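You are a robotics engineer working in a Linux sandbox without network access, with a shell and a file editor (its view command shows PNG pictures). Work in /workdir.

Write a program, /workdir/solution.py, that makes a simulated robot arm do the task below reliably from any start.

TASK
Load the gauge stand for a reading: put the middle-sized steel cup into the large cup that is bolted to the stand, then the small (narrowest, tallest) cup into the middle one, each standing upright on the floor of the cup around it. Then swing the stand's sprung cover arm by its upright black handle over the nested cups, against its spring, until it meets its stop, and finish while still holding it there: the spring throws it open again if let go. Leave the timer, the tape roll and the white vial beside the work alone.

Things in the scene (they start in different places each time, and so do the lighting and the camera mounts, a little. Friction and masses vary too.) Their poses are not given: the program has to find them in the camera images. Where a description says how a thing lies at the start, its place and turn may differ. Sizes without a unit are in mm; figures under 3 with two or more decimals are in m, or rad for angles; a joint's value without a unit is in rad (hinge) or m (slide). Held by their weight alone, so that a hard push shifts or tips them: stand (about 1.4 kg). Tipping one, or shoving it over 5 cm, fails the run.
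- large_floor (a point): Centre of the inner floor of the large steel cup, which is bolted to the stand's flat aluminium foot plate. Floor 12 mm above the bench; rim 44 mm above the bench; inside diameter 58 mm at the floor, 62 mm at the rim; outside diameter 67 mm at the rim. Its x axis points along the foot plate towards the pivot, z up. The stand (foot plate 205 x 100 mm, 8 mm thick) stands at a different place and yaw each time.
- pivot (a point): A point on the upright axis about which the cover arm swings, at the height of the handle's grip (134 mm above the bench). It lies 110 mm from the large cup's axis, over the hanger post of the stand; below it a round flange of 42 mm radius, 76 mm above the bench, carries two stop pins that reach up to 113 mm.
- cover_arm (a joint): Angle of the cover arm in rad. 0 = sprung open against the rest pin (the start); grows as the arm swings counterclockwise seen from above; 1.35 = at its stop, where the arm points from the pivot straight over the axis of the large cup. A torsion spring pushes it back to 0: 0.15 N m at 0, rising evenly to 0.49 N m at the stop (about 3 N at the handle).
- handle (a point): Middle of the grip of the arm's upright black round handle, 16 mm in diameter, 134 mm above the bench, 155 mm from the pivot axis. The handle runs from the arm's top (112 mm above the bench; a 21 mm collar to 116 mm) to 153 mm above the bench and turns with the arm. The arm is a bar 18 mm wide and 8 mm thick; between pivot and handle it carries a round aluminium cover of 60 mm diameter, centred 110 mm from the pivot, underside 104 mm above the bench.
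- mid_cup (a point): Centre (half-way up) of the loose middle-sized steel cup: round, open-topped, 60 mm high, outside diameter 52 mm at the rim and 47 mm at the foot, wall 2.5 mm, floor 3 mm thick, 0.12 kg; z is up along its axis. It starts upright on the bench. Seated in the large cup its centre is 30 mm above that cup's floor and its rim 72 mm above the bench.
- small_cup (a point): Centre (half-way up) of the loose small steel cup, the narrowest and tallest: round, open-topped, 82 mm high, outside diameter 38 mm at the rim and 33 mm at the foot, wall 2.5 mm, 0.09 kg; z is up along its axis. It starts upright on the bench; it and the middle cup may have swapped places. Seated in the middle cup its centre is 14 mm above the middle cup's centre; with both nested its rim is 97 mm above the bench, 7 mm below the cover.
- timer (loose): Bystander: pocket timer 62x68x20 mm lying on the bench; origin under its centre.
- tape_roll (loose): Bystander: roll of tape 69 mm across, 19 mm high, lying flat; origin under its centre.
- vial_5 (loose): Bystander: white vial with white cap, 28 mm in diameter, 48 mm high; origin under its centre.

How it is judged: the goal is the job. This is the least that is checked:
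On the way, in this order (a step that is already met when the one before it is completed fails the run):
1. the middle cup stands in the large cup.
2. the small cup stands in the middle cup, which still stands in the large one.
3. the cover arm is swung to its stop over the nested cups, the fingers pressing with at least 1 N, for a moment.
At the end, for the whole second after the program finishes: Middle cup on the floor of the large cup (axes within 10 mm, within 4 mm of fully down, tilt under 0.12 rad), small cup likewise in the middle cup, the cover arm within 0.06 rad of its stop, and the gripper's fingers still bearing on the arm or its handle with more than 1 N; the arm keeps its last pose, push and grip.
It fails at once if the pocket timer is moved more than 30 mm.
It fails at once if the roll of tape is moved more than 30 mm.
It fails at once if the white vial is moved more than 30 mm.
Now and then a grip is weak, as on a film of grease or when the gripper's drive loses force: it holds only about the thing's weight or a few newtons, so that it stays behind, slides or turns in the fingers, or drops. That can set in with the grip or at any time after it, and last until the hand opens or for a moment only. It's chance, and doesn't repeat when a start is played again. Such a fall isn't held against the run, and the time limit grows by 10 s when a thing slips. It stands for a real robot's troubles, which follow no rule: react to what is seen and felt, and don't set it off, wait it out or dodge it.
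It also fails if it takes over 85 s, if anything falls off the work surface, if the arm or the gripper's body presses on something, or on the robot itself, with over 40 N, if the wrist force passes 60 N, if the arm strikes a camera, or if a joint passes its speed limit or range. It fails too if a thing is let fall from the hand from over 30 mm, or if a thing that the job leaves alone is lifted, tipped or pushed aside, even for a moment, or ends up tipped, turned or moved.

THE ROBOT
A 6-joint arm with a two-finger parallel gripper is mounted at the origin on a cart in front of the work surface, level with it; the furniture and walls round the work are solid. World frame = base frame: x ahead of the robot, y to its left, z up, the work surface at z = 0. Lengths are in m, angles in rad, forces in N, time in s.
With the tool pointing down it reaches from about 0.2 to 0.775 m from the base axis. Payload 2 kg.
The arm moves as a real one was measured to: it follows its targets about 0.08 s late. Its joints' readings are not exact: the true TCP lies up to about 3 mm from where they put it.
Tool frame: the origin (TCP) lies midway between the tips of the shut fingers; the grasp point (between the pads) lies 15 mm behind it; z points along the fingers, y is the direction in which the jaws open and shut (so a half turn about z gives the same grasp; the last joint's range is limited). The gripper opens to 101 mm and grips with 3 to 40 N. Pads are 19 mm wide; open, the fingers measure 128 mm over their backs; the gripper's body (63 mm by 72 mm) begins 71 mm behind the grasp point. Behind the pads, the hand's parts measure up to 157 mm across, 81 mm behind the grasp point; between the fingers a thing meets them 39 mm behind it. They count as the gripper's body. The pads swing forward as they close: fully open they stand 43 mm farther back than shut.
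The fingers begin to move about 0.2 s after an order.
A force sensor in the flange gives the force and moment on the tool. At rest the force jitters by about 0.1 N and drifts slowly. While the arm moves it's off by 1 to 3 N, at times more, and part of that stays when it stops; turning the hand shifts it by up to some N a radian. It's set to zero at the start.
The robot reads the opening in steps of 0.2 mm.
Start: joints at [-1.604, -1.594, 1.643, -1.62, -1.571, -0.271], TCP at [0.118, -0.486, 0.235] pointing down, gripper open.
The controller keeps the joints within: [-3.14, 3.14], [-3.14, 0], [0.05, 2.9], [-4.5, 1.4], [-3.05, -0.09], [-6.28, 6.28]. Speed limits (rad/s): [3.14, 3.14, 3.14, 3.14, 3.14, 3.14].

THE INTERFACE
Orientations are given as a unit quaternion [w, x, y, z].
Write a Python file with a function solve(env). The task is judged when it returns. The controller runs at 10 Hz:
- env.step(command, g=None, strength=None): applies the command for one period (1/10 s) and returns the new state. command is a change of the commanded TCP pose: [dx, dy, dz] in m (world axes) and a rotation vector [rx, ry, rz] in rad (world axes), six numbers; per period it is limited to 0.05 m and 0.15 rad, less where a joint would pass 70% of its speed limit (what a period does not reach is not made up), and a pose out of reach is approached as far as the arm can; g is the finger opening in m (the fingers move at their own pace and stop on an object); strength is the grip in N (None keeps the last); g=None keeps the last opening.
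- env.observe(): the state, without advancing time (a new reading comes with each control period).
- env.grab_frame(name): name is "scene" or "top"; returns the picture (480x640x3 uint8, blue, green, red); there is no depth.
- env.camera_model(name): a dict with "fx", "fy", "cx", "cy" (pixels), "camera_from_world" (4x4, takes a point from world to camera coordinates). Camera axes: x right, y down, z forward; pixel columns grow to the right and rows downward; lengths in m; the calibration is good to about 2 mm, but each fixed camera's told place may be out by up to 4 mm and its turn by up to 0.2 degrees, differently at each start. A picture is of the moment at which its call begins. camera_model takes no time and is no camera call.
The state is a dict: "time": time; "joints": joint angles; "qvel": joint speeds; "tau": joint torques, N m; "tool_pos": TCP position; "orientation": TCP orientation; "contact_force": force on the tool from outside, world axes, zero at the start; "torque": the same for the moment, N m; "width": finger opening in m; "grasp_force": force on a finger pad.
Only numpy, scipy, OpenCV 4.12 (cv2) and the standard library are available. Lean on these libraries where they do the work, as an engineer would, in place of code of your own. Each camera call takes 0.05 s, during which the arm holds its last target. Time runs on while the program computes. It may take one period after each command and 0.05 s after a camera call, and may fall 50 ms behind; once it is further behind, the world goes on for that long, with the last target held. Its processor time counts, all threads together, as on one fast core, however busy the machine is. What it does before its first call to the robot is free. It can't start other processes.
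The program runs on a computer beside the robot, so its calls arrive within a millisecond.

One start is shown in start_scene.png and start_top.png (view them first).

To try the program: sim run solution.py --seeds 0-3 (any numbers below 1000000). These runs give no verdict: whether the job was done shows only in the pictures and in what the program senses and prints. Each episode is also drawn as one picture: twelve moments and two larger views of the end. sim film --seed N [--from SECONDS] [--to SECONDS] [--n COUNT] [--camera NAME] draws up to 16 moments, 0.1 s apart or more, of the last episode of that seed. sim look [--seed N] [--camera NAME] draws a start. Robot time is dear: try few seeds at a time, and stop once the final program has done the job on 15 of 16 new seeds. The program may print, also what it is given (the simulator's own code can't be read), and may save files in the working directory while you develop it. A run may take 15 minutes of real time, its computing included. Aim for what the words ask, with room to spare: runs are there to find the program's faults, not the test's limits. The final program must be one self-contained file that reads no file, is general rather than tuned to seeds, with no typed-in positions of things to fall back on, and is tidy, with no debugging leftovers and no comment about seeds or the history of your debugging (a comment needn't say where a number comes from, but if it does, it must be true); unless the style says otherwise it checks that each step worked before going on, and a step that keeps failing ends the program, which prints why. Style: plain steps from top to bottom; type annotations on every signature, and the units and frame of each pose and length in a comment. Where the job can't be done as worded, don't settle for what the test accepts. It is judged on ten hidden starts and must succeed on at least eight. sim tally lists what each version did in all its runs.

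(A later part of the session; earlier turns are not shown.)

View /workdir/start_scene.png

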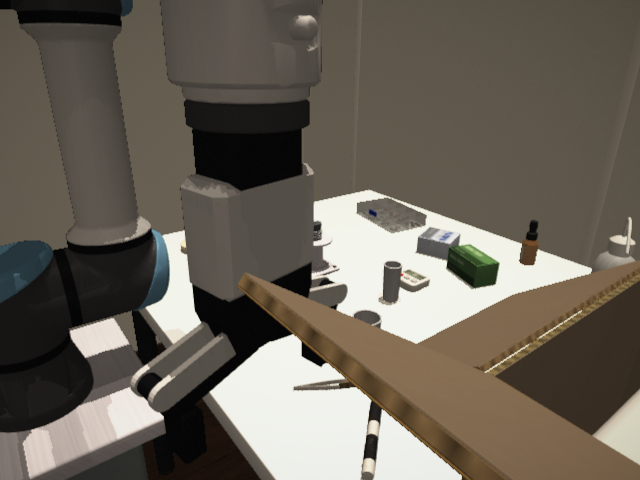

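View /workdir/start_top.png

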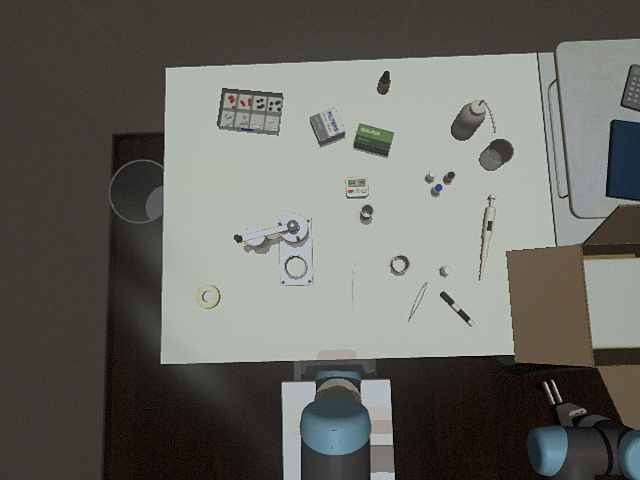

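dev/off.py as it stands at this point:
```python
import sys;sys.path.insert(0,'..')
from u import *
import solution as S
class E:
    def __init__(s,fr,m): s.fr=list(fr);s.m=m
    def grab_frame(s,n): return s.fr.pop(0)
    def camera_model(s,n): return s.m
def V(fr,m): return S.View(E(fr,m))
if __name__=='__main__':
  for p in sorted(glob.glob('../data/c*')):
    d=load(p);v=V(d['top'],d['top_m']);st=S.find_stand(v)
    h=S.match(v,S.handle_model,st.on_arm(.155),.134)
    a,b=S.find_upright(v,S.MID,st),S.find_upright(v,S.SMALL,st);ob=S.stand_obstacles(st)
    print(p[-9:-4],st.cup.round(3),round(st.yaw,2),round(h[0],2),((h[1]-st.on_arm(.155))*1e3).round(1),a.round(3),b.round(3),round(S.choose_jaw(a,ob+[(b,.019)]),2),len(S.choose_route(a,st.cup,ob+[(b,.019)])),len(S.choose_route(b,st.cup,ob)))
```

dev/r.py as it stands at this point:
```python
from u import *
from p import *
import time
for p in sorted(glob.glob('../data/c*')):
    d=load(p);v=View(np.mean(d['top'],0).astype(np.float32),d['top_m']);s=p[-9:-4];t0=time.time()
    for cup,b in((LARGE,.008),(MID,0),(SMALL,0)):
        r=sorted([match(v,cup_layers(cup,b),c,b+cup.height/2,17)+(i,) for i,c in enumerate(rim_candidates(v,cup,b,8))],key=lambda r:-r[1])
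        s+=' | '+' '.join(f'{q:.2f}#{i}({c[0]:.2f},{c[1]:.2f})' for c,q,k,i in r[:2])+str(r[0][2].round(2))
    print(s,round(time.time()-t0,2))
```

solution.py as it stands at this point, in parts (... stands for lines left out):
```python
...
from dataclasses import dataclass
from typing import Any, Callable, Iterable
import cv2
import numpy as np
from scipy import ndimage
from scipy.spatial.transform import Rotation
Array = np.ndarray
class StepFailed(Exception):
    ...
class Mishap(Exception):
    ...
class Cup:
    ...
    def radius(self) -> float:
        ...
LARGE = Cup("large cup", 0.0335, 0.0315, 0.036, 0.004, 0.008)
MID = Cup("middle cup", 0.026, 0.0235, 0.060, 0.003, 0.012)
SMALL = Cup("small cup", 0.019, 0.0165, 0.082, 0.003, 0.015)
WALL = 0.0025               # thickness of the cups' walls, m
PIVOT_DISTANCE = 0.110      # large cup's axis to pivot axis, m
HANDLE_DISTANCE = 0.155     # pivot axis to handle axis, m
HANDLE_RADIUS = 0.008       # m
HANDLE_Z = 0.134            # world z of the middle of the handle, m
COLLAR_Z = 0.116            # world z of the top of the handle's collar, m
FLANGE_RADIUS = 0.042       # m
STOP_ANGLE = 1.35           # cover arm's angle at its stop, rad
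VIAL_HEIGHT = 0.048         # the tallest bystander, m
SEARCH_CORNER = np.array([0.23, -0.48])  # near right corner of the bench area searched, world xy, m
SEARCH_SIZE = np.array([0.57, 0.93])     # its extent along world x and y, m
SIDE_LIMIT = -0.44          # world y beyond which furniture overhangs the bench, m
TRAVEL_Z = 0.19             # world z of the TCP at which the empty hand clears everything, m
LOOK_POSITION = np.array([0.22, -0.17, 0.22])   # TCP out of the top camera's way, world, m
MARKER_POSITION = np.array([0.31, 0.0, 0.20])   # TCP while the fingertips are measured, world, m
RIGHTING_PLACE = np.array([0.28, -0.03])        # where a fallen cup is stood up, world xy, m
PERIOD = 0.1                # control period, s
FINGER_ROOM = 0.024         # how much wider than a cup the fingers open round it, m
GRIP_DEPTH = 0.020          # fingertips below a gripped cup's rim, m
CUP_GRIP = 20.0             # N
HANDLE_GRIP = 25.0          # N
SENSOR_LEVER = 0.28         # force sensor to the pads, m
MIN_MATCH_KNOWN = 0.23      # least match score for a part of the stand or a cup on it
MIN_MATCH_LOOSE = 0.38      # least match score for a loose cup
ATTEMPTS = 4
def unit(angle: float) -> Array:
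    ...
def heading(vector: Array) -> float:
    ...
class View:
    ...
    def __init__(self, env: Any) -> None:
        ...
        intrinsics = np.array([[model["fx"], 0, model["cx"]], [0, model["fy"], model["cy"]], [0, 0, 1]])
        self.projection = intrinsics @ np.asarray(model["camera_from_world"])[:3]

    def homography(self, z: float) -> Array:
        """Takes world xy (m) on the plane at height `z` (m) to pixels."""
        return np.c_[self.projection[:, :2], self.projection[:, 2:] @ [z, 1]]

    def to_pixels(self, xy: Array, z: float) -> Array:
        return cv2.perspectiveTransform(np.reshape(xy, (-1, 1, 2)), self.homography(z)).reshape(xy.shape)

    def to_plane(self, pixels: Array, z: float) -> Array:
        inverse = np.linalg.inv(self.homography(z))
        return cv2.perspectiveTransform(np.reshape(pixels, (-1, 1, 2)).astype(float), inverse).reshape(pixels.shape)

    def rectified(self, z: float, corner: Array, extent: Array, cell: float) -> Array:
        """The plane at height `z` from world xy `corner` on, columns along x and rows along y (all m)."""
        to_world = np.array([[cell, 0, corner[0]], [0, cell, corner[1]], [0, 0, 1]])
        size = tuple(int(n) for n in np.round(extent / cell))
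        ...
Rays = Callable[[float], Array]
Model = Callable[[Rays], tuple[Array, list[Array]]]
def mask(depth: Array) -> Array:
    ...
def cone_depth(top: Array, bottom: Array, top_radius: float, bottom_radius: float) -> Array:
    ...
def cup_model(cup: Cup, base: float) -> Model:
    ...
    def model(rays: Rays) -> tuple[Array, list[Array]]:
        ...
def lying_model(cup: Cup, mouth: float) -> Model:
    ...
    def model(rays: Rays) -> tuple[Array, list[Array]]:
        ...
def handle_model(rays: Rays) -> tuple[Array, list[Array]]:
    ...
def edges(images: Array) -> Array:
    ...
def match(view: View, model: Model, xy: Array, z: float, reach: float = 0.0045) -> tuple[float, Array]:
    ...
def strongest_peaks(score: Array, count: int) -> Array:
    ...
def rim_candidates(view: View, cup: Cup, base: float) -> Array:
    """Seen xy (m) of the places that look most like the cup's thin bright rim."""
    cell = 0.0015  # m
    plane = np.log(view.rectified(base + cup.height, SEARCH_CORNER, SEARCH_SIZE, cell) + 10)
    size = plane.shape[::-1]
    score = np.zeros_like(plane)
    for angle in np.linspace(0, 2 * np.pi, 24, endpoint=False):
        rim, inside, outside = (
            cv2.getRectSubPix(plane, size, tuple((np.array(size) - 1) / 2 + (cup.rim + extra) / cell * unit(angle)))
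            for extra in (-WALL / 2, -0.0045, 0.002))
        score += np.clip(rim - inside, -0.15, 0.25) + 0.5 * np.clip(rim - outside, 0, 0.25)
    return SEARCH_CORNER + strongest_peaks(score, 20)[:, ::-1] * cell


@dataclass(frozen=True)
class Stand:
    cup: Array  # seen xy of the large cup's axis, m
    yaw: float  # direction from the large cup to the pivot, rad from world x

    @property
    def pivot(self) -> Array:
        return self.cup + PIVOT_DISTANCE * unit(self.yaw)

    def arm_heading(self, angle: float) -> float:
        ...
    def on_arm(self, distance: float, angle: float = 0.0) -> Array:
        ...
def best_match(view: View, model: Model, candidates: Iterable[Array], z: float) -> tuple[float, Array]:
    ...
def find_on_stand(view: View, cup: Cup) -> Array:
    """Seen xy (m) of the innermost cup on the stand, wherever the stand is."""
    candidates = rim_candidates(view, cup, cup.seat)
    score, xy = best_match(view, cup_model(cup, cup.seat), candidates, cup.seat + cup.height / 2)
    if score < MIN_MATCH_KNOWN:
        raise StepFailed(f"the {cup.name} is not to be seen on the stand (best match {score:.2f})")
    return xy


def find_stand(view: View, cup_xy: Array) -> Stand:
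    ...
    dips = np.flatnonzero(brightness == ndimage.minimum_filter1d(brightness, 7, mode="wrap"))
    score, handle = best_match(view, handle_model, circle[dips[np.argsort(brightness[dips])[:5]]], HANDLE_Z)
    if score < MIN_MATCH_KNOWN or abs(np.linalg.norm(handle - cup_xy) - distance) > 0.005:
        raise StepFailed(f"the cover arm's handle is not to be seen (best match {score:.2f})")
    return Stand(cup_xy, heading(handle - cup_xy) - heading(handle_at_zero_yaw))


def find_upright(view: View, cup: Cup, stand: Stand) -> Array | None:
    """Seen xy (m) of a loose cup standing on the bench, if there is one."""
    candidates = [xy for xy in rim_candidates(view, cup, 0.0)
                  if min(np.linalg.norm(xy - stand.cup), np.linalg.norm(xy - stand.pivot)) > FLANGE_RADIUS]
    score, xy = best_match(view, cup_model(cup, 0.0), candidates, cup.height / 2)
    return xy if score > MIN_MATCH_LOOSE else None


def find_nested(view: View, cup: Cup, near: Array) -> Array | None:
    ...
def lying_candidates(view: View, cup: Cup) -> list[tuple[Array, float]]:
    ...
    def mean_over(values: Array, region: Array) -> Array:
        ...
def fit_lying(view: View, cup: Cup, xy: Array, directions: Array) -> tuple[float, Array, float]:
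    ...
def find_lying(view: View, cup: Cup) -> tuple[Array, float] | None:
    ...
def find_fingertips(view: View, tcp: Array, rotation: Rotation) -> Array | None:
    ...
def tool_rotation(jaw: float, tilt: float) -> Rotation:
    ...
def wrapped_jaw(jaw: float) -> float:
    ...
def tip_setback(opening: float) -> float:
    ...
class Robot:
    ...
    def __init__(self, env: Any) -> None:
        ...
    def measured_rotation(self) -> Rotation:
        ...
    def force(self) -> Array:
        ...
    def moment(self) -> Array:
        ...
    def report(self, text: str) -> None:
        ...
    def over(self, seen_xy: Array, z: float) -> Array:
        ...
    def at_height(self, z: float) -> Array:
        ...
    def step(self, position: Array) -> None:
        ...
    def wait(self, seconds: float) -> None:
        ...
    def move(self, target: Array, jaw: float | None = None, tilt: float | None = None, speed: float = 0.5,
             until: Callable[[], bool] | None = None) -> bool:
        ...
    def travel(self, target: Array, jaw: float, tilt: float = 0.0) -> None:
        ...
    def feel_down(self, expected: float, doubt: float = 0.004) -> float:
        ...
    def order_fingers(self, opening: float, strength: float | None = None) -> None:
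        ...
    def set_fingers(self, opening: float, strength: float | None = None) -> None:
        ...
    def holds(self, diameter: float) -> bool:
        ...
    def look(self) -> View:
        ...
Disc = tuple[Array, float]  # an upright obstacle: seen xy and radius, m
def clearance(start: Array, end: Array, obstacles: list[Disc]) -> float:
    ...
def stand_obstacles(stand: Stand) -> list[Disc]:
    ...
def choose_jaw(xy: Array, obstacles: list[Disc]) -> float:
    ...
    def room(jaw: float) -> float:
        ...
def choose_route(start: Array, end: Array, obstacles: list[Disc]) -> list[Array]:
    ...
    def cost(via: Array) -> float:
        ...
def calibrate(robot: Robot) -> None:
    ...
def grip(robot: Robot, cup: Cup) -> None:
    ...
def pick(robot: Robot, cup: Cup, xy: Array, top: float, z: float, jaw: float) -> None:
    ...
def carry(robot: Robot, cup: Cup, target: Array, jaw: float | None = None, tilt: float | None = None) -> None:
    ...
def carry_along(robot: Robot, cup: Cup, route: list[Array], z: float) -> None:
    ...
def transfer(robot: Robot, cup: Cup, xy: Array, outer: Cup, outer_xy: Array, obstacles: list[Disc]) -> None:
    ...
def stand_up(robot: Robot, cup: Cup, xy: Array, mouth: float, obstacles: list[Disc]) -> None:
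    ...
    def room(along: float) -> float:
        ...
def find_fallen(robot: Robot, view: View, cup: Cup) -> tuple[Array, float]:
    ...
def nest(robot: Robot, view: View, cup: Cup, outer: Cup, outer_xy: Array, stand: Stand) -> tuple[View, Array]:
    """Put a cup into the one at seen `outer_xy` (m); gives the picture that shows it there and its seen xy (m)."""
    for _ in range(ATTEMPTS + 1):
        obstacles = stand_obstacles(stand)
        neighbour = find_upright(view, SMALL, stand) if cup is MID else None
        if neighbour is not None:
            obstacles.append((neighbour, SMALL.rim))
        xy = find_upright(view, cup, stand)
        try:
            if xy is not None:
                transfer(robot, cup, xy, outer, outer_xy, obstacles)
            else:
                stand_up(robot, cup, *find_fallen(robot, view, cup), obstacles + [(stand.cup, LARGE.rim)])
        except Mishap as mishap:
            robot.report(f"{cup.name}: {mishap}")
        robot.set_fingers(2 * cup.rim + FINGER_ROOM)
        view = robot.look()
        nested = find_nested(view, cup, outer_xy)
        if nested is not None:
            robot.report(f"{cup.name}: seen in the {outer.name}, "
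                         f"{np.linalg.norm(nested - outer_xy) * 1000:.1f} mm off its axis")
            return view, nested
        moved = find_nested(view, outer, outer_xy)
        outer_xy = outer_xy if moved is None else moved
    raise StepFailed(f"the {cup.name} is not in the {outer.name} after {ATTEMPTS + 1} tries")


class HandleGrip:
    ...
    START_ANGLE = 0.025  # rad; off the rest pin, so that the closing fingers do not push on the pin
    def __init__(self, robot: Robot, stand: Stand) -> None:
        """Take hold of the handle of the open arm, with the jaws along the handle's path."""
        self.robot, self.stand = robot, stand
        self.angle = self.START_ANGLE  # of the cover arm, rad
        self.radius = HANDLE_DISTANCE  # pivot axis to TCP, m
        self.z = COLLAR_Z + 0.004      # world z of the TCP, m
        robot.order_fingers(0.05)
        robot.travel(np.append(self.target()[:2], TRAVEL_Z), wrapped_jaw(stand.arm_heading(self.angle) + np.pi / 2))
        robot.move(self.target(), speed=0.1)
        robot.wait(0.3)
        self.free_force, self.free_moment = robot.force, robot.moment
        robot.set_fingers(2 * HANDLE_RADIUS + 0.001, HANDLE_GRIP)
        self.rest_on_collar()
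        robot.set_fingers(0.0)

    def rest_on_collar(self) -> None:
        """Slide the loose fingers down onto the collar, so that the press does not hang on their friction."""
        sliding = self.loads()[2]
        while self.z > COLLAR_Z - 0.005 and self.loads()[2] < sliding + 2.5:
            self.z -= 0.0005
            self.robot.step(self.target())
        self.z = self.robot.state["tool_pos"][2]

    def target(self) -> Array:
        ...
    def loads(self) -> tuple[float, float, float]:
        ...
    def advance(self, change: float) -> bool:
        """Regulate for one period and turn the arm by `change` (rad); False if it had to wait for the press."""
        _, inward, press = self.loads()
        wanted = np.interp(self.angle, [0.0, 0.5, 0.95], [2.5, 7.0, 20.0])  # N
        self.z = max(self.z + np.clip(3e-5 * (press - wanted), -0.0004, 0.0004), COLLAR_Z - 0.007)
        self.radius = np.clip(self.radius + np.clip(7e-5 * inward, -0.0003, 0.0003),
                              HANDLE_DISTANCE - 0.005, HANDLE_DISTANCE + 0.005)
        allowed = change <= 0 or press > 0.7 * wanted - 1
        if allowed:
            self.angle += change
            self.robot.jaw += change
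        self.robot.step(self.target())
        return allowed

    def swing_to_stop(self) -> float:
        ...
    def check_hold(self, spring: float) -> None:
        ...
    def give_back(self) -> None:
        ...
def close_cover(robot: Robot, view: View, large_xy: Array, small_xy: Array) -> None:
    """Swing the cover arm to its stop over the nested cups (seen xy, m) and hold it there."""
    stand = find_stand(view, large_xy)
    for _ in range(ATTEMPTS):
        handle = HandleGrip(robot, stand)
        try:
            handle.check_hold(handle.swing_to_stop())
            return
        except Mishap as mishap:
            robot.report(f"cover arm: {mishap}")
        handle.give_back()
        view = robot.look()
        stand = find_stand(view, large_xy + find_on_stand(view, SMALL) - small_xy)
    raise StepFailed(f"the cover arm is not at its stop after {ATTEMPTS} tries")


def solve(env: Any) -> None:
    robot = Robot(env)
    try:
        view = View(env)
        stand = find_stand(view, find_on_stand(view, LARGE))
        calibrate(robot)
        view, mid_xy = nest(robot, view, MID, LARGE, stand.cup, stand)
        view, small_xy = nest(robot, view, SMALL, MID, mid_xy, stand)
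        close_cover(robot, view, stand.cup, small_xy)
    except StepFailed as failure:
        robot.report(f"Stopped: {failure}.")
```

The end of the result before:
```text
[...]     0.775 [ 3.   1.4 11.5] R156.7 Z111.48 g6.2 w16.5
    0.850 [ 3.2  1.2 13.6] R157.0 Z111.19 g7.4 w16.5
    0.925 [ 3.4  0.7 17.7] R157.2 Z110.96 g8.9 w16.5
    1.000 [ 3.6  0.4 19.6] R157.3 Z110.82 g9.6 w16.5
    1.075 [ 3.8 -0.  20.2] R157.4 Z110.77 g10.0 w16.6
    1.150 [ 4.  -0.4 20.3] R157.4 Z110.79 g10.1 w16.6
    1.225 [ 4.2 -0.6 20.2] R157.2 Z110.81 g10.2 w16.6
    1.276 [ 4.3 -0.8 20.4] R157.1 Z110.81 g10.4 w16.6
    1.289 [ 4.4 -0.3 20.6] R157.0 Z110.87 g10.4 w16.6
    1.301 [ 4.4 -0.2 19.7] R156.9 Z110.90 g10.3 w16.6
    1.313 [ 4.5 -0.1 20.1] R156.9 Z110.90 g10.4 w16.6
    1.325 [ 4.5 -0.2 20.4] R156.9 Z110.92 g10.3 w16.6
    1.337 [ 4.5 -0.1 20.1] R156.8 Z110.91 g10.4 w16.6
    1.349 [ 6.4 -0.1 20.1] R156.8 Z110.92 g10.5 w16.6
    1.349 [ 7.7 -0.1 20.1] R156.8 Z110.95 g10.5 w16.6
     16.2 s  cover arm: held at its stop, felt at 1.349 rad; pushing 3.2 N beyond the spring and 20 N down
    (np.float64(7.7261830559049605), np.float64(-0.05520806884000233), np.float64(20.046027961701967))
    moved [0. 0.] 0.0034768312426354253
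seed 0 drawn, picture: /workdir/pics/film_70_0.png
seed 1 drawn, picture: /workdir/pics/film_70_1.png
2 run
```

```bash
cd /workdir; python3 - <<'E'
s=open('solution.py').read()
def rep(a,b):
    global s
    assert s.count(a)==1,a
    s=s.replace(a,b)
rep("self.z = COLLAR_Z + 0.004      #","self.z = COLLAR_Z + 0.002      #")
rep("COLLAR_Z - 0.007","COLLAR_Z - 0.011")
rep("self.z > COLLAR_Z - 0.005","self.z > COLLAR_Z - 0.008")
rep('''        self.z = self.robot.state["tool_pos"][2]
''','''        self.z = self.robot.state["tool_pos"][2] + 0.0002
        self.robot.step(self.target())
''')
rep('''    def to_pixels(self, xy: Array, z: float) -> Array:
''','''    def to_pixels(self, xy: Array, z: float) -> Array:
        """Columns and rows of seen `xy` at height `z` (m)."""
''')
rep('''    def to_plane(self, pixels: Array, z: float) -> Array:
''','''    def to_plane(self, pixels: Array, z: float) -> Array:
        """Seen xy (m) at which the pixels' rays meet the plane at height `z` (m)."""
''')
rep('''    def pivot(self) -> Array:
''','''    def pivot(self) -> Array:
        """Seen xy of the pivot axis, m."""
''')
rep('''def solve(env: Any) -> None:
    robot = Robot(env)
    try:
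        view = View(env)
        stand = find_stand(view, find_on_stand(view, LARGE))
        calibrate(robot)
        view, mid_xy = nest(robot, view, MID, LARGE, stand.cup, stand)
        view, small_xy = nest(robot, view, SMALL, MID, mid_xy, stand)
''','''def solve(env: Any) -> None:
    robot = Robot(env)
    try:
        # 1. Find the stand, and measure how far the camera and the arm disagree.
        view = View(env)
        stand = find_stand(view, find_on_stand(view, LARGE))
        calibrate(robot)
        # 2. Middle cup into the large one, then small cup into the middle one.
        view, mid_xy = nest(robot, view, MID, LARGE, stand.cup, stand)
        view, small_xy = nest(robot, view, SMALL, MID, mid_xy, stand)
        # 3. Cover arm to its stop; the hand stays on the handle.
''')
open('solution.py','w').write(s)
E
awk 'length>120' solution.py; sed -n 1,130p solution.py; sed -n '/^# -* planning/,/^def calibrate/p' solution.py; cd dev; python3 - <<'E'
from off import *
for p in sorted(glob.glob('../data/c*')):
    d=load(p);v=V(d['top'],d['top_m']);st=S.find_stand(v,S.find_on_stand(v,S.LARGE))
    o=[]
    for c in(S.MID,S.SMALL):
        xy=S.find_upright(v,c,st);o.append(round(S.match(v,S.cup_model(c,0),xy,c.height/2)[0],2))
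    print(o,S.find_nested(v,S.MID,st.cup),end=' ')
E
```

```text
        scores.append(np.minimum(*sides) + np.minimum(*ends) - 3 * mean_over(gradient @ axis, inner_length & inner_width))
"""Nest two steel cups in the gauge stand, then hold its sprung cover arm at the stop.

Units are m, rad, N and s. Positions are in the world (robot base) frame, z = 0 on the bench,
unless a comment says otherwise. A "seen" position is a world position as the top camera reports
it; adding the hand-eye offset gives the place to which the TCP must be sent.
"""
from dataclasses import dataclass
from typing import Any, Callable, Iterable

import cv2
import numpy as np
from scipy import ndimage
from scipy.spatial.transform import Rotation

Array = np.ndarray


class StepFailed(Exception):
    """A step cannot be completed; the message says why."""


class Mishap(Exception):
    """One try at a step has gone wrong, and another may follow; the message says how."""


@dataclass(frozen=True)
class Cup:
    name: str
    rim: float     # outer radius at the rim, m
    foot: float    # outer radius at the foot, m
    height: float  # m
    floor: float   # thickness of the floor, m
    seat: float    # world z of the underside when in its place on the stand, m

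    @property
    def radius(self) -> float:
        """Outer radius half-way up, m."""
        return (self.rim + self.foot) / 2


LARGE = Cup("large cup", 0.0335, 0.0315, 0.036, 0.004, 0.008)
MID = Cup("middle cup", 0.026, 0.0235, 0.060, 0.003, 0.012)
SMALL = Cup("small cup", 0.019, 0.0165, 0.082, 0.003, 0.015)
WALL = 0.0025               # thickness of the cups' walls, m

PIVOT_DISTANCE = 0.110      # large cup's axis to pivot axis, m
HANDLE_DISTANCE = 0.155     # pivot axis to handle axis, m
HANDLE_RADIUS = 0.008       # m
HANDLE_Z = 0.134            # world z of the middle of the handle, m
COLLAR_Z = 0.116            # world z of the top of the handle's collar, m
FLANGE_RADIUS = 0.042       # m
STOP_ANGLE = 1.35           # cover arm's angle at its stop, rad
VIAL_HEIGHT = 0.048         # the tallest bystander, m

SEARCH_CORNER = np.array([0.23, -0.48])  # near right corner of the bench area searched, world xy, m
SEARCH_SIZE = np.array([0.57, 0.93])     # its extent along world x and y, m
SIDE_LIMIT = -0.44          # world y beyond which furniture overhangs the bench, m
TRAVEL_Z = 0.19             # world z of the TCP at which the empty hand clears everything, m
LOOK_POSITION = np.array([0.22, -0.17, 0.22])   # TCP out of the top camera's way, world, m
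MARKER_POSITION = np.array([0.31, 0.0, 0.20])   # TCP while the fingertips are measured, world, m
RIGHTING_PLACE = np.array([0.28, -0.03])        # where a fallen cup is stood up, world xy, m

PERIOD = 0.1                # control period, s
FINGER_ROOM = 0.024         # how much wider than a cup the fingers open round it, m
GRIP_DEPTH = 0.020          # fingertips below a gripped cup's rim, m
CUP_GRIP = 20.0             # N
HANDLE_GRIP = 25.0          # N
SENSOR_LEVER = 0.28         # force sensor to the pads, m
MIN_MATCH_KNOWN = 0.23      # least match score for a part of the stand or a cup on it
MIN_MATCH_LOOSE = 0.38      # least match score for a loose cup
ATTEMPTS = 4


def unit(angle: float) -> Array:
    """World xy unit vector at `angle` (rad) from the x axis."""
    return np.array([np.cos(angle), np.sin(angle)])


def heading(vector: Array) -> float:
    """Angle (rad) of a world xy vector from the x axis."""
    return float(np.arctan2(vector[1], vector[0]))


# ---------------------------------------------------------------------------------------- vision

class View:
    """A picture from the top camera, with the mapping between its pixels and level planes."""

    def __init__(self, env: Any) -> None:
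        self.grey = np.mean([env.grab_frame("top") for _ in range(2)], axis=(0, 3), dtype=np.float32)
        model = env.camera_model("top")
        intrinsics = np.array([[model["fx"], 0, model["cx"]], [0, model["fy"], model["cy"]], [0, 0, 1]])
        self.projection = intrinsics @ np.asarray(model["camera_from_world"])[:3]

    def homography(self, z: float) -> Array:
        """Takes world xy (m) on the plane at height `z` (m) to pixels."""
        return np.c_[self.projection[:, :2], self.projection[:, 2:] @ [z, 1]]

    def to_pixels(self, xy: Array, z: float) -> Array:
        """Columns and rows of seen `xy` at height `z` (m)."""
        return cv2.perspectiveTransform(np.reshape(xy, (-1, 1, 2)), self.homography(z)).reshape(xy.shape)

    def to_plane(self, pixels: Array, z: float) -> Array:
        """Seen xy (m) at which the pixels' rays meet the plane at height `z` (m)."""
        inverse = np.linalg.inv(self.homography(z))
        return cv2.perspectiveTransform(np.reshape(pixels, (-1, 1, 2)).astype(float), inverse).reshape(pixels.shape)

    def rectified(self, z: float, corner: Array, extent: Array, cell: float) -> Array:
        """The plane at height `z` from world xy `corner` on, columns along x and rows along y (all m)."""
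        to_world = np.array([[cell, 0, corner[0]], [0, cell, corner[1]], [0, 0, 1]])
        size = tuple(int(n) for n in np.round(extent / cell))
        return cv2.warpPerspective(self.grey, self.homography(z) @ to_world, size, borderMode=cv2.BORDER_REPLICATE,
                                   flags=cv2.INTER_CUBIC | cv2.WARP_INVERSE_MAP).clip(0, 255)


# Rays(z) gives where each pixel's ray meets the plane at height z, from a trial position (m, as x + iy).
# A Model turns that into the depth of each pixel inside the thing's outline (m) and one mask for each
# evenly lit surface, the first being the dark one.
Rays = Callable[[float], Array]
Model = Callable[[Rays], tuple[Array, list[Array]]]


def mask(depth: Array) -> Array:
    """Soft-edged mask of the pixels whose `depth` (m) inside a shape is positive."""
    return np.clip(0.5 + depth / 0.0016, 0, 1)


def cone_depth(top: Array, bottom: Array, top_radius: float, bottom_radius: float) -> Array:
    """Depth (m) inside the outline of an upright cone whose end planes the rays meet at `top` and `bottom`."""
    along = top - bottom
# -------------------------------------------------------------------------------------- planning

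Disc = tuple[Array, float]  # an upright obstacle: seen xy and radius, m


def clearance(start: Array, end: Array, obstacles: list[Disc]) -> float:
    """Smallest distance (m) from the segment between two seen xy (m) to the obstacles."""
    points = np.linspace(start, end, 40)
    return min(float(np.linalg.norm(points - xy, axis=1).min()) - radius for xy, radius in obstacles)


def stand_obstacles(stand: Stand) -> list[Disc]:
    """The post's flange and the open cover arm."""
    return [(stand.pivot, FLANGE_RADIUS), (stand.on_arm(0.06), 0.012), (stand.on_arm(PIVOT_DISTANCE), 0.03),
            (stand.on_arm(HANDLE_DISTANCE), 0.012)]


def choose_jaw(xy: Array, obstacles: list[Disc]) -> float:
    """Jaw direction (rad from world x) that leaves the hand the most room round seen `xy` (m)."""
    def room(jaw: float) -> float:
        reach = 0.07 * unit(jaw)
        beside = xy[1] - abs(reach[1]) - SIDE_LIMIT
        return min(clearance(xy - reach, xy + reach, obstacles), beside, 0.06) + 0.002 * abs(np.sin(jaw))
    return max(np.linspace(0, np.pi, 24, endpoint=False), key=room)


def choose_route(start: Array, end: Array, obstacles: list[Disc]) -> list[Array]:
    """Waypoints (seen xy, m) that lead a held cup to `end` past the obstacles."""
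    def cost(via: Array) -> float:
        room = min(clearance(start, via, obstacles), clearance(via, end, obstacles), 0.055)
        return float(np.linalg.norm(via - start) + np.linalg.norm(end - via)) - 30 * room
    detours = [centre + radius * unit(angle) for centre in (start, end) for radius in (0.07, 0.13)
               for angle in np.linspace(0, 2 * np.pi, 16, endpoint=False)]
    via = min((xy for xy in detours if xy[1] > min(start[1], SIDE_LIMIT + 0.1) and np.linalg.norm(xy) < 0.73), key=cost)
    return [end] if cost(end) <= cost(via) + 0.01 else [via, end]


# ----------------------------------------------------------------------------------------- steps

def calibrate(robot: Robot) -> None:
[0.52, 0.52] None [0.6, 0.6] None [0.55, 0.63] None [0.61, 0.45] None [0.57, 0.61] None [0.51, 0.55] None [0.65, 0.7] None [0.52, 0.78] None [0.66, 0.66] None [0.61, 0.65] None [0.51, 0.62] None [0.64, 0.64] None [0.6, 0.71] None [0.53, 0.6] None [0.56, 0.54] None [0.57, 0.56] None [0.6, 0.64] None [0.54, 0.51] None [0.53, 0.64] None [0.64, 0.68] None [0.68, 0.64] None [0.53, 0.67] None [0.55, 0.54] None [0.54, 0.52] None [0.58, 0.68] None [0.53, 0.58] None [0.54, 0.67] None [0.61, 0.65] None [0.56, 0.58] None [0.67, 0.71] None [0.64, 0.58] None [0.49, 0.6] None [0.65, 0.62] None [0.6, 0.72] None [0.59, 0.57] None [0.46, 0.65] None [0.61, 0.67] None [0.63, 0.7] None [0.57, 0.67] None [0.48, 0.62] None
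```

```bash
cd /workdir; python3 - <<'E'
s=open('solution.py').read()
def rep(a,b):
    global s
    assert s.count(a)==1,a
    s=s.replace(a,b)
rep('''        scores.append(np.minimum(*sides) + np.minimum(*ends) - 3 * mean_over(gradient @ axis, inner_length & inner_width))
''','''        uneven = mean_over(gradient @ axis, inner_length & inner_width)
        scores.append(np.minimum(*sides) + np.minimum(*ends) - 3 * uneven)
''')
rep('''MIN_MATCH_KNOWN = 0.23      # least match score for a part of the stand or a cup on it
MIN_MATCH_LOOSE = 0.38      # least match score for a loose cup
''','''MIN_MATCH_KNOWN = 0.23      # least match score for a part of the stand or a cup on it
MIN_MATCH_UNTOUCHED = 0.30  # ... for a loose cup that has not been handled yet
MIN_MATCH_LOOSE = 0.38      # ... for one that may have fallen
''')
rep('''def find_upright(view: View, cup: Cup, stand: Stand) -> Array | None:
    """Seen xy (m) of a loose cup standing on the bench, if there is one."""''','''def find_upright(view: View, cup: Cup, stand: Stand, min_match: float = MIN_MATCH_UNTOUCHED) -> Array | None:
    """Seen xy (m) of a loose cup standing on the bench, if there is one."""''')
rep('''cup.height / 2)
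    return xy if score > MIN_MATCH_LOOSE else None''','''cup.height / 2)
    return xy if score > min_match else None''')
rep("    for _ in range(ATTEMPTS + 1):\n","    for attempt in range(ATTEMPTS):\n")
rep("{ATTEMPTS + 1} tries","{ATTEMPTS} tries")
rep("xy = find_upright(view, cup, stand)","xy = find_upright(view, cup, stand, MIN_MATCH_LOOSE if attempt else MIN_MATCH_UNTOUCHED)")
open('solution.py','w').write(s)
E
sim run solution.py --seeds 100-107
```

```text
seed 100: ran (54.65 s, 0.75 s of it while the program computed)
  peaks (forces smoothed over 0.04 s; joint_speed as a share of its limit): {'wrist_N': 21.27, 'joint_speed': 0.52}
  printed:
      2.3 s  hand-eye offset [3.8 6.3] mm
      7.9 s  middle cup: it slipped from the fingers
     21.7 s  middle cup: touched the floor of the large cup, +0 mm from the due height
     24.7 s  middle cup: seen in the large cup, 0.5 mm off its axis
     36.2 s  small cup: touched the floor of the middle cup, +0 mm from the due height
     39.1 s  small cup: seen in the middle cup, 0.5 mm off its axis
     53.4 s  cover arm: held at its stop, felt at 1.361 rad; pushing 2.8 N beyond the spring and 20 N down
seed 101: ran (49.02 s, 0.52 s of it while the program computed)
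  peaks (forces smoothed over 0.04 s; joint_speed as a share of its limit): {'wrist_N': 21.37, 'joint_speed': 0.52}
  printed:
      2.3 s  hand-eye offset [2.1 0. ] mm
     15.1 s  middle cup: touched the floor of the large cup, +1 mm from the due height
     18.2 s  middle cup: seen in the large cup, 0.7 mm off its axis
     30.3 s  small cup: touched the floor of the middle cup, -0 mm from the due height
     33.3 s  small cup: seen in the middle cup, 1.1 mm off its axis
     47.7 s  cover arm: held at its stop, felt at 1.353 rad; pushing 3.1 N beyond the spring and 20 N down
seed 102: ran (49.12 s, 0.52 s of it while the program computed)
  peaks (forces smoothed over 0.04 s; joint_speed as a share of its limit): {'wrist_N': 21.34, 'joint_speed': 0.49}
  printed:
      2.3 s  hand-eye offset [-1.4 -1.9] mm
     15.3 s  middle cup: touched the floor of the large cup, +1 mm from the due height
     18.2 s  middle cup: seen in the large cup, 2.5 mm off its axis
     30.6 s  small cup: touched the floor of the middle cup, -3 mm from the due height
     33.4 s  small cup: seen in the middle cup, 0.5 mm off its axis
     47.8 s  cover arm: held at its stop, felt at 1.361 rad; pushing 2.7 N beyond the spring and 20 N down
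seed 103: ran (46.22 s, 0.52 s of it while the program computed)
  peaks (forces smoothed over 0.04 s; joint_speed as a share of its limit): {'wrist_N': 22.27, 'joint_speed': 0.47}
  printed:
      2.3 s  hand-eye offset [ 1.8 -7.3] mm
     13.5 s  middle cup: touched the floor of the large cup, +1 mm from the due height
     16.3 s  middle cup: seen in the large cup, 0.0 mm off its axis
     27.8 s  small cup: touched the floor of the middle cup, +0 mm from the due height
     30.5 s  small cup: seen in the middle cup, 1.1 mm off its axis
     44.9 s  cover arm: held at its stop, felt at 1.361 rad; pushing 2.5 N beyond the spring and 20 N down
seed 104: ran (48.89 s, 0.49 s of it while the program computed)
  peaks (forces smoothed over 0.04 s; joint_speed as a share of its limit): {'wrist_N': 21.14, 'joint_speed': 0.64}
  printed:
      2.2 s  hand-eye offset [6.9 0.5] mm
     14.2 s  middle cup: touched the floor of the large cup, +0 mm from the due height
     17.3 s  middle cup: seen in the large cup, 0.5 mm off its axis
     30.5 s  small cup: touched the floor of the middle cup, +0 mm from the due height
     33.5 s  small cup: seen in the middle cup, 1.1 mm off its axis
     47.6 s  cover arm: held at its stop, felt at 1.357 rad; pushing 2.2 N beyond the spring and 20 N down
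seed 105: ran (47.55 s, 0.55 s of it while the program computed)
  peaks (forces smoothed over 0.04 s; joint_speed as a share of its limit): {'wrist_N': 21.97, 'joint_speed': 0.55}
  printed:
      2.3 s  hand-eye offset [-0.3 -6.2] mm
     14.4 s  middle cup: touched the floor of the large cup, +0 mm from the due height
     17.4 s  middle cup: seen in the large cup, 2.0 mm off its axis
     28.9 s  small cup: touched the floor of the middle cup, +0 mm from the due height
     31.8 s  small cup: seen in the middle cup, 1.5 mm off its axis
     46.2 s  cover arm: held at its stop, felt at 1.361 rad; pushing 3.2 N beyond the spring and 20 N down
seed 106: ran (56.68 s, 0.68 s of it while the program computed)
  peaks (forces smoothed over 0.04 s; joint_speed as a share of its limit): {'wrist_N': 21.91, 'joint_speed': 0.55}
  printed:
      2.2 s  hand-eye offset [4.8 2.9] mm
      8.1 s  middle cup: it slipped from the fingers
     22.9 s  middle cup: touched the floor of the large cup, +1 mm from the due height
     25.9 s  middle cup: seen in the large cup, 0.5 mm off its axis
     38.1 s  small cup: touched the floor of the middle cup, +0 mm from the due height
     41.0 s  small cup: seen in the middle cup, 1.0 mm off its axis
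     55.4 s  cover arm: held at its stop, felt at 1.357 rad; pushing 4.0 N beyond the spring and 20 N down
seed 107: ran (47.98 s, 0.58 s of it while the program computed)
  peaks (forces smoothed over 0.04 s; joint_speed as a share of its limit): {'wrist_N': 21.52, 'joint_speed': 0.5}
  printed:
      2.3 s  hand-eye offset [1.5 2.9] mm
     14.8 s  middle cup: touched the floor of the large cup, +1 mm from the due height
     17.6 s  middle cup: seen in the large cup, 1.1 mm off its axis
     29.6 s  small cup: touched the floor of the middle cup, +0 mm from the due height
     32.4 s  small cup: seen in the middle cup, 1.6 mm off its axis
     46.7 s  cover arm: held at its stop, felt at 1.345 rad; pushing 2.3 N beyond the spring and 20 N down
seed 100 drawn, picture: /workdir/pics/film_78_100.png
seed 101 drawn, picture: /workdir/pics/film_78_101.png
seed 102 drawn, picture: /workdir/pics/film_78_102.png
seed 103 drawn, picture: /workdir/pics/film_78_103.png
seed 104 drawn, picture: /workdir/pics/film_78_104.png
seed 105 drawn, picture: /workdir/pics/film_78_105.png
seed 106 drawn, picture: /workdir/pics/film_78_106.png
seed 107 drawn, picture: /workdir/pics/film_78_107.png
8 run
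```

```bash
cd /workdir; sim run solution.py --seeds 108-115 | grep -v drawn; cat > dev/ends.py <<'E'
import cv2,glob,sys,os,numpy as np
o=[]
for s in range(int(sys.argv[1]),int(sys.argv[2])+1):
    a=cv2.imread(max(glob.glob(f'/workdir/pics/film_*_{s}.png'),key=os.path.getmtime))
    t=np.hstack([a[800:1020,150:450],a[820:1000,740:1040].repeat(1,0)[np.linspace(0,179,220).astype(int)]])
    t=np.hstack([cv2.resize(a[800:1020,150:450],None,fx=1.5,fy=1.5),cv2.resize(a[825:990,750:1000],None,fx=2,fy=2)])
    cv2.putText(t,str(s),(5,20),0,.7,(0,0,255),2);o.append(t)
cv2.imwrite(sys.argv[3],np.vstack([np.hstack(o[i:i+2]) for i in range(0,len(o),2)]))
E
python3 dev/ends.py 100 107 pics/e0.png; python3 dev/ends.py 108 115 pics/e1.png
```

View /workdir/pics/e0.png

View /workdir/pics/e1.png

```text
seed 108: ran (48.41 s, 0.51 s of it while the program computed)
  peaks (forces smoothed over 0.04 s; joint_speed as a share of its limit): {'wrist_N': 21.92, 'joint_speed': 0.5}
  printed:
      2.3 s  hand-eye offset [1.8 3.5] mm
     15.2 s  middle cup: touched the floor of the large cup, +1 mm from the due height
     18.0 s  middle cup: seen in the large cup, 0.0 mm off its axis
     31.0 s  small cup: touched the floor of the middle cup, +0 mm from the due height
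     33.7 s  small cup: seen in the middle cup, 1.0 mm off its axis
     47.1 s  cover arm: held at its stop, felt at 1.353 rad; pushing 3.4 N beyond the spring and 20 N down
seed 109: ran (47.79 s, 0.49 s of it while the program computed)
  peaks (forces smoothed over 0.04 s; joint_speed as a share of its limit): {'wrist_N': 22.23, 'joint_speed': 0.53}
  printed:
      2.3 s  hand-eye offset [4.5 6.5] mm
     13.6 s  middle cup: touched the floor of the large cup, +0 mm from the due height
     16.4 s  middle cup: seen in the large cup, 1.1 mm off its axis
     29.6 s  small cup: touched the floor of the middle cup, +1 mm from the due height
     32.3 s  small cup: seen in the middle cup, 1.0 mm off its axis
     46.5 s  cover arm: held at its stop, felt at 1.353 rad; pushing 4.0 N beyond the spring and 20 N down
seed 110: ran (58.2 s, 1.0 s of it while the program computed)
  peaks (forces smoothed over 0.04 s; joint_speed as a share of its limit): {'wrist_N': 48.65, 'joint_speed': 0.5}
  printed:
      2.3 s  hand-eye offset [9.  1.5] mm
      6.5 s  middle cup: a finger landed on something
     12.3 s  middle cup: a finger landed on something
     24.9 s  middle cup: touched the floor of the large cup, +0 mm from the due height
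     27.8 s  middle cup: seen in the large cup, 0.5 mm off its axis
     39.8 s  small cup: touched the floor of the middle cup, +0 mm from the due height
     42.6 s  small cup: seen in the middle cup, 0.5 mm off its axis
     56.9 s  cover arm: held at its stop, felt at 1.353 rad; pushing 2.8 N beyond the spring and 20 N down
seed 111: ran (47.99 s, 0.49 s of it while the program computed)
  peaks (forces smoothed over 0.04 s; joint_speed as a share of its limit): {'wrist_N': 22.84, 'joint_speed': 0.54}
  printed:
      2.2 s  hand-eye offset [2.7 2.9] mm
     13.4 s  middle cup: touched the floor of the large cup, +1 mm from the due height
     16.3 s  middle cup: seen in the large cup, 1.0 mm off its axis
     30.5 s  small cup: touched the floor of the middle cup, +0 mm from the due height
     33.3 s  small cup: seen in the middle cup, 1.8 mm off its axis
     46.7 s  cover arm: held at its stop, felt at 1.349 rad; pushing 2.7 N beyond the spring and 20 N down
seed 112: ran (48.43 s, 0.53 s of it while the program computed)
  peaks (forces smoothed over 0.04 s; joint_speed as a share of its limit): {'wrist_N': 21.66, 'joint_speed': 0.5}
  printed:
      2.3 s  hand-eye offset [ 2.3 -3. ] mm
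     13.5 s  middle cup: touched the floor of the large cup, +1 mm from the due height
     16.5 s  middle cup: seen in the large cup, 2.9 mm off its axis
     30.0 s  small cup: touched the floor of the middle cup, +0 mm from the due height
     32.9 s  small cup: seen in the middle cup, 0.7 mm off its axis
     47.1 s  cover arm: held at its stop, felt at 1.365 rad; pushing 2.6 N beyond the spring and 20 N down
seed 113: ran (45.95 s, 0.55 s of it while the program computed)
  peaks (forces smoothed over 0.04 s; joint_speed as a share of its limit): {'wrist_N': 21.53, 'joint_speed': 0.56}
  printed:
      2.3 s  hand-eye offset [-2.3 -1.8] mm
     13.6 s  middle cup: touched the floor of the large cup, +1 mm from the due height
     16.5 s  middle cup: seen in the large cup, 1.1 mm off its axis
     27.8 s  small cup: touched the floor of the middle cup, +0 mm from the due height
     30.6 s  small cup: seen in the middle cup, 0.5 mm off its axis
     44.6 s  cover arm: held at its stop, felt at 1.357 rad; pushing 2.8 N beyond the spring and 20 N down
seed 114: ran (45.03 s, 0.53 s of it while the program computed)
  peaks (forces smoothed over 0.04 s; joint_speed as a share of its limit): {'wrist_N': 22.55, 'joint_speed': 0.4}
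  printed:
      2.3 s  hand-eye offset [8.8 3.2] mm
     12.0 s  middle cup: touched the floor of the large cup, +0 mm from the due height
     14.8 s  middle cup: seen in the large cup, 1.8 mm off its axis
     27.5 s  small cup: touched the floor of the middle cup, +0 mm from the due height
     30.2 s  small cup: seen in the middle cup, 1.1 mm off its axis
     43.7 s  cover arm: held at its stop, felt at 1.357 rad; pushing 2.3 N beyond the spring and 20 N down
seed 115: ran (57.43 s, 0.82 s of it while the program computed)
  peaks (forces smoothed over 0.04 s; joint_speed as a share of its limit): {'wrist_N': 29.55, 'joint_speed': 0.56}
  printed:
      2.3 s  hand-eye offset [4.1 0.9] mm
      7.8 s  middle cup: it slipped from the fingers
     23.4 s  middle cup: touched the floor of the large cup, +6 mm from the due height
     26.5 s  middle cup: seen in the large cup, 2.2 mm off its axis
     38.8 s  small cup: touched the floor of the middle cup, +0 mm from the due height
     41.8 s  small cup: seen in the middle cup, 1.6 mm off its axis
     56.1 s  cover arm: held at its stop, felt at 1.353 rad; pushing 2.6 N beyond the spring and 20 N down
8 run
```

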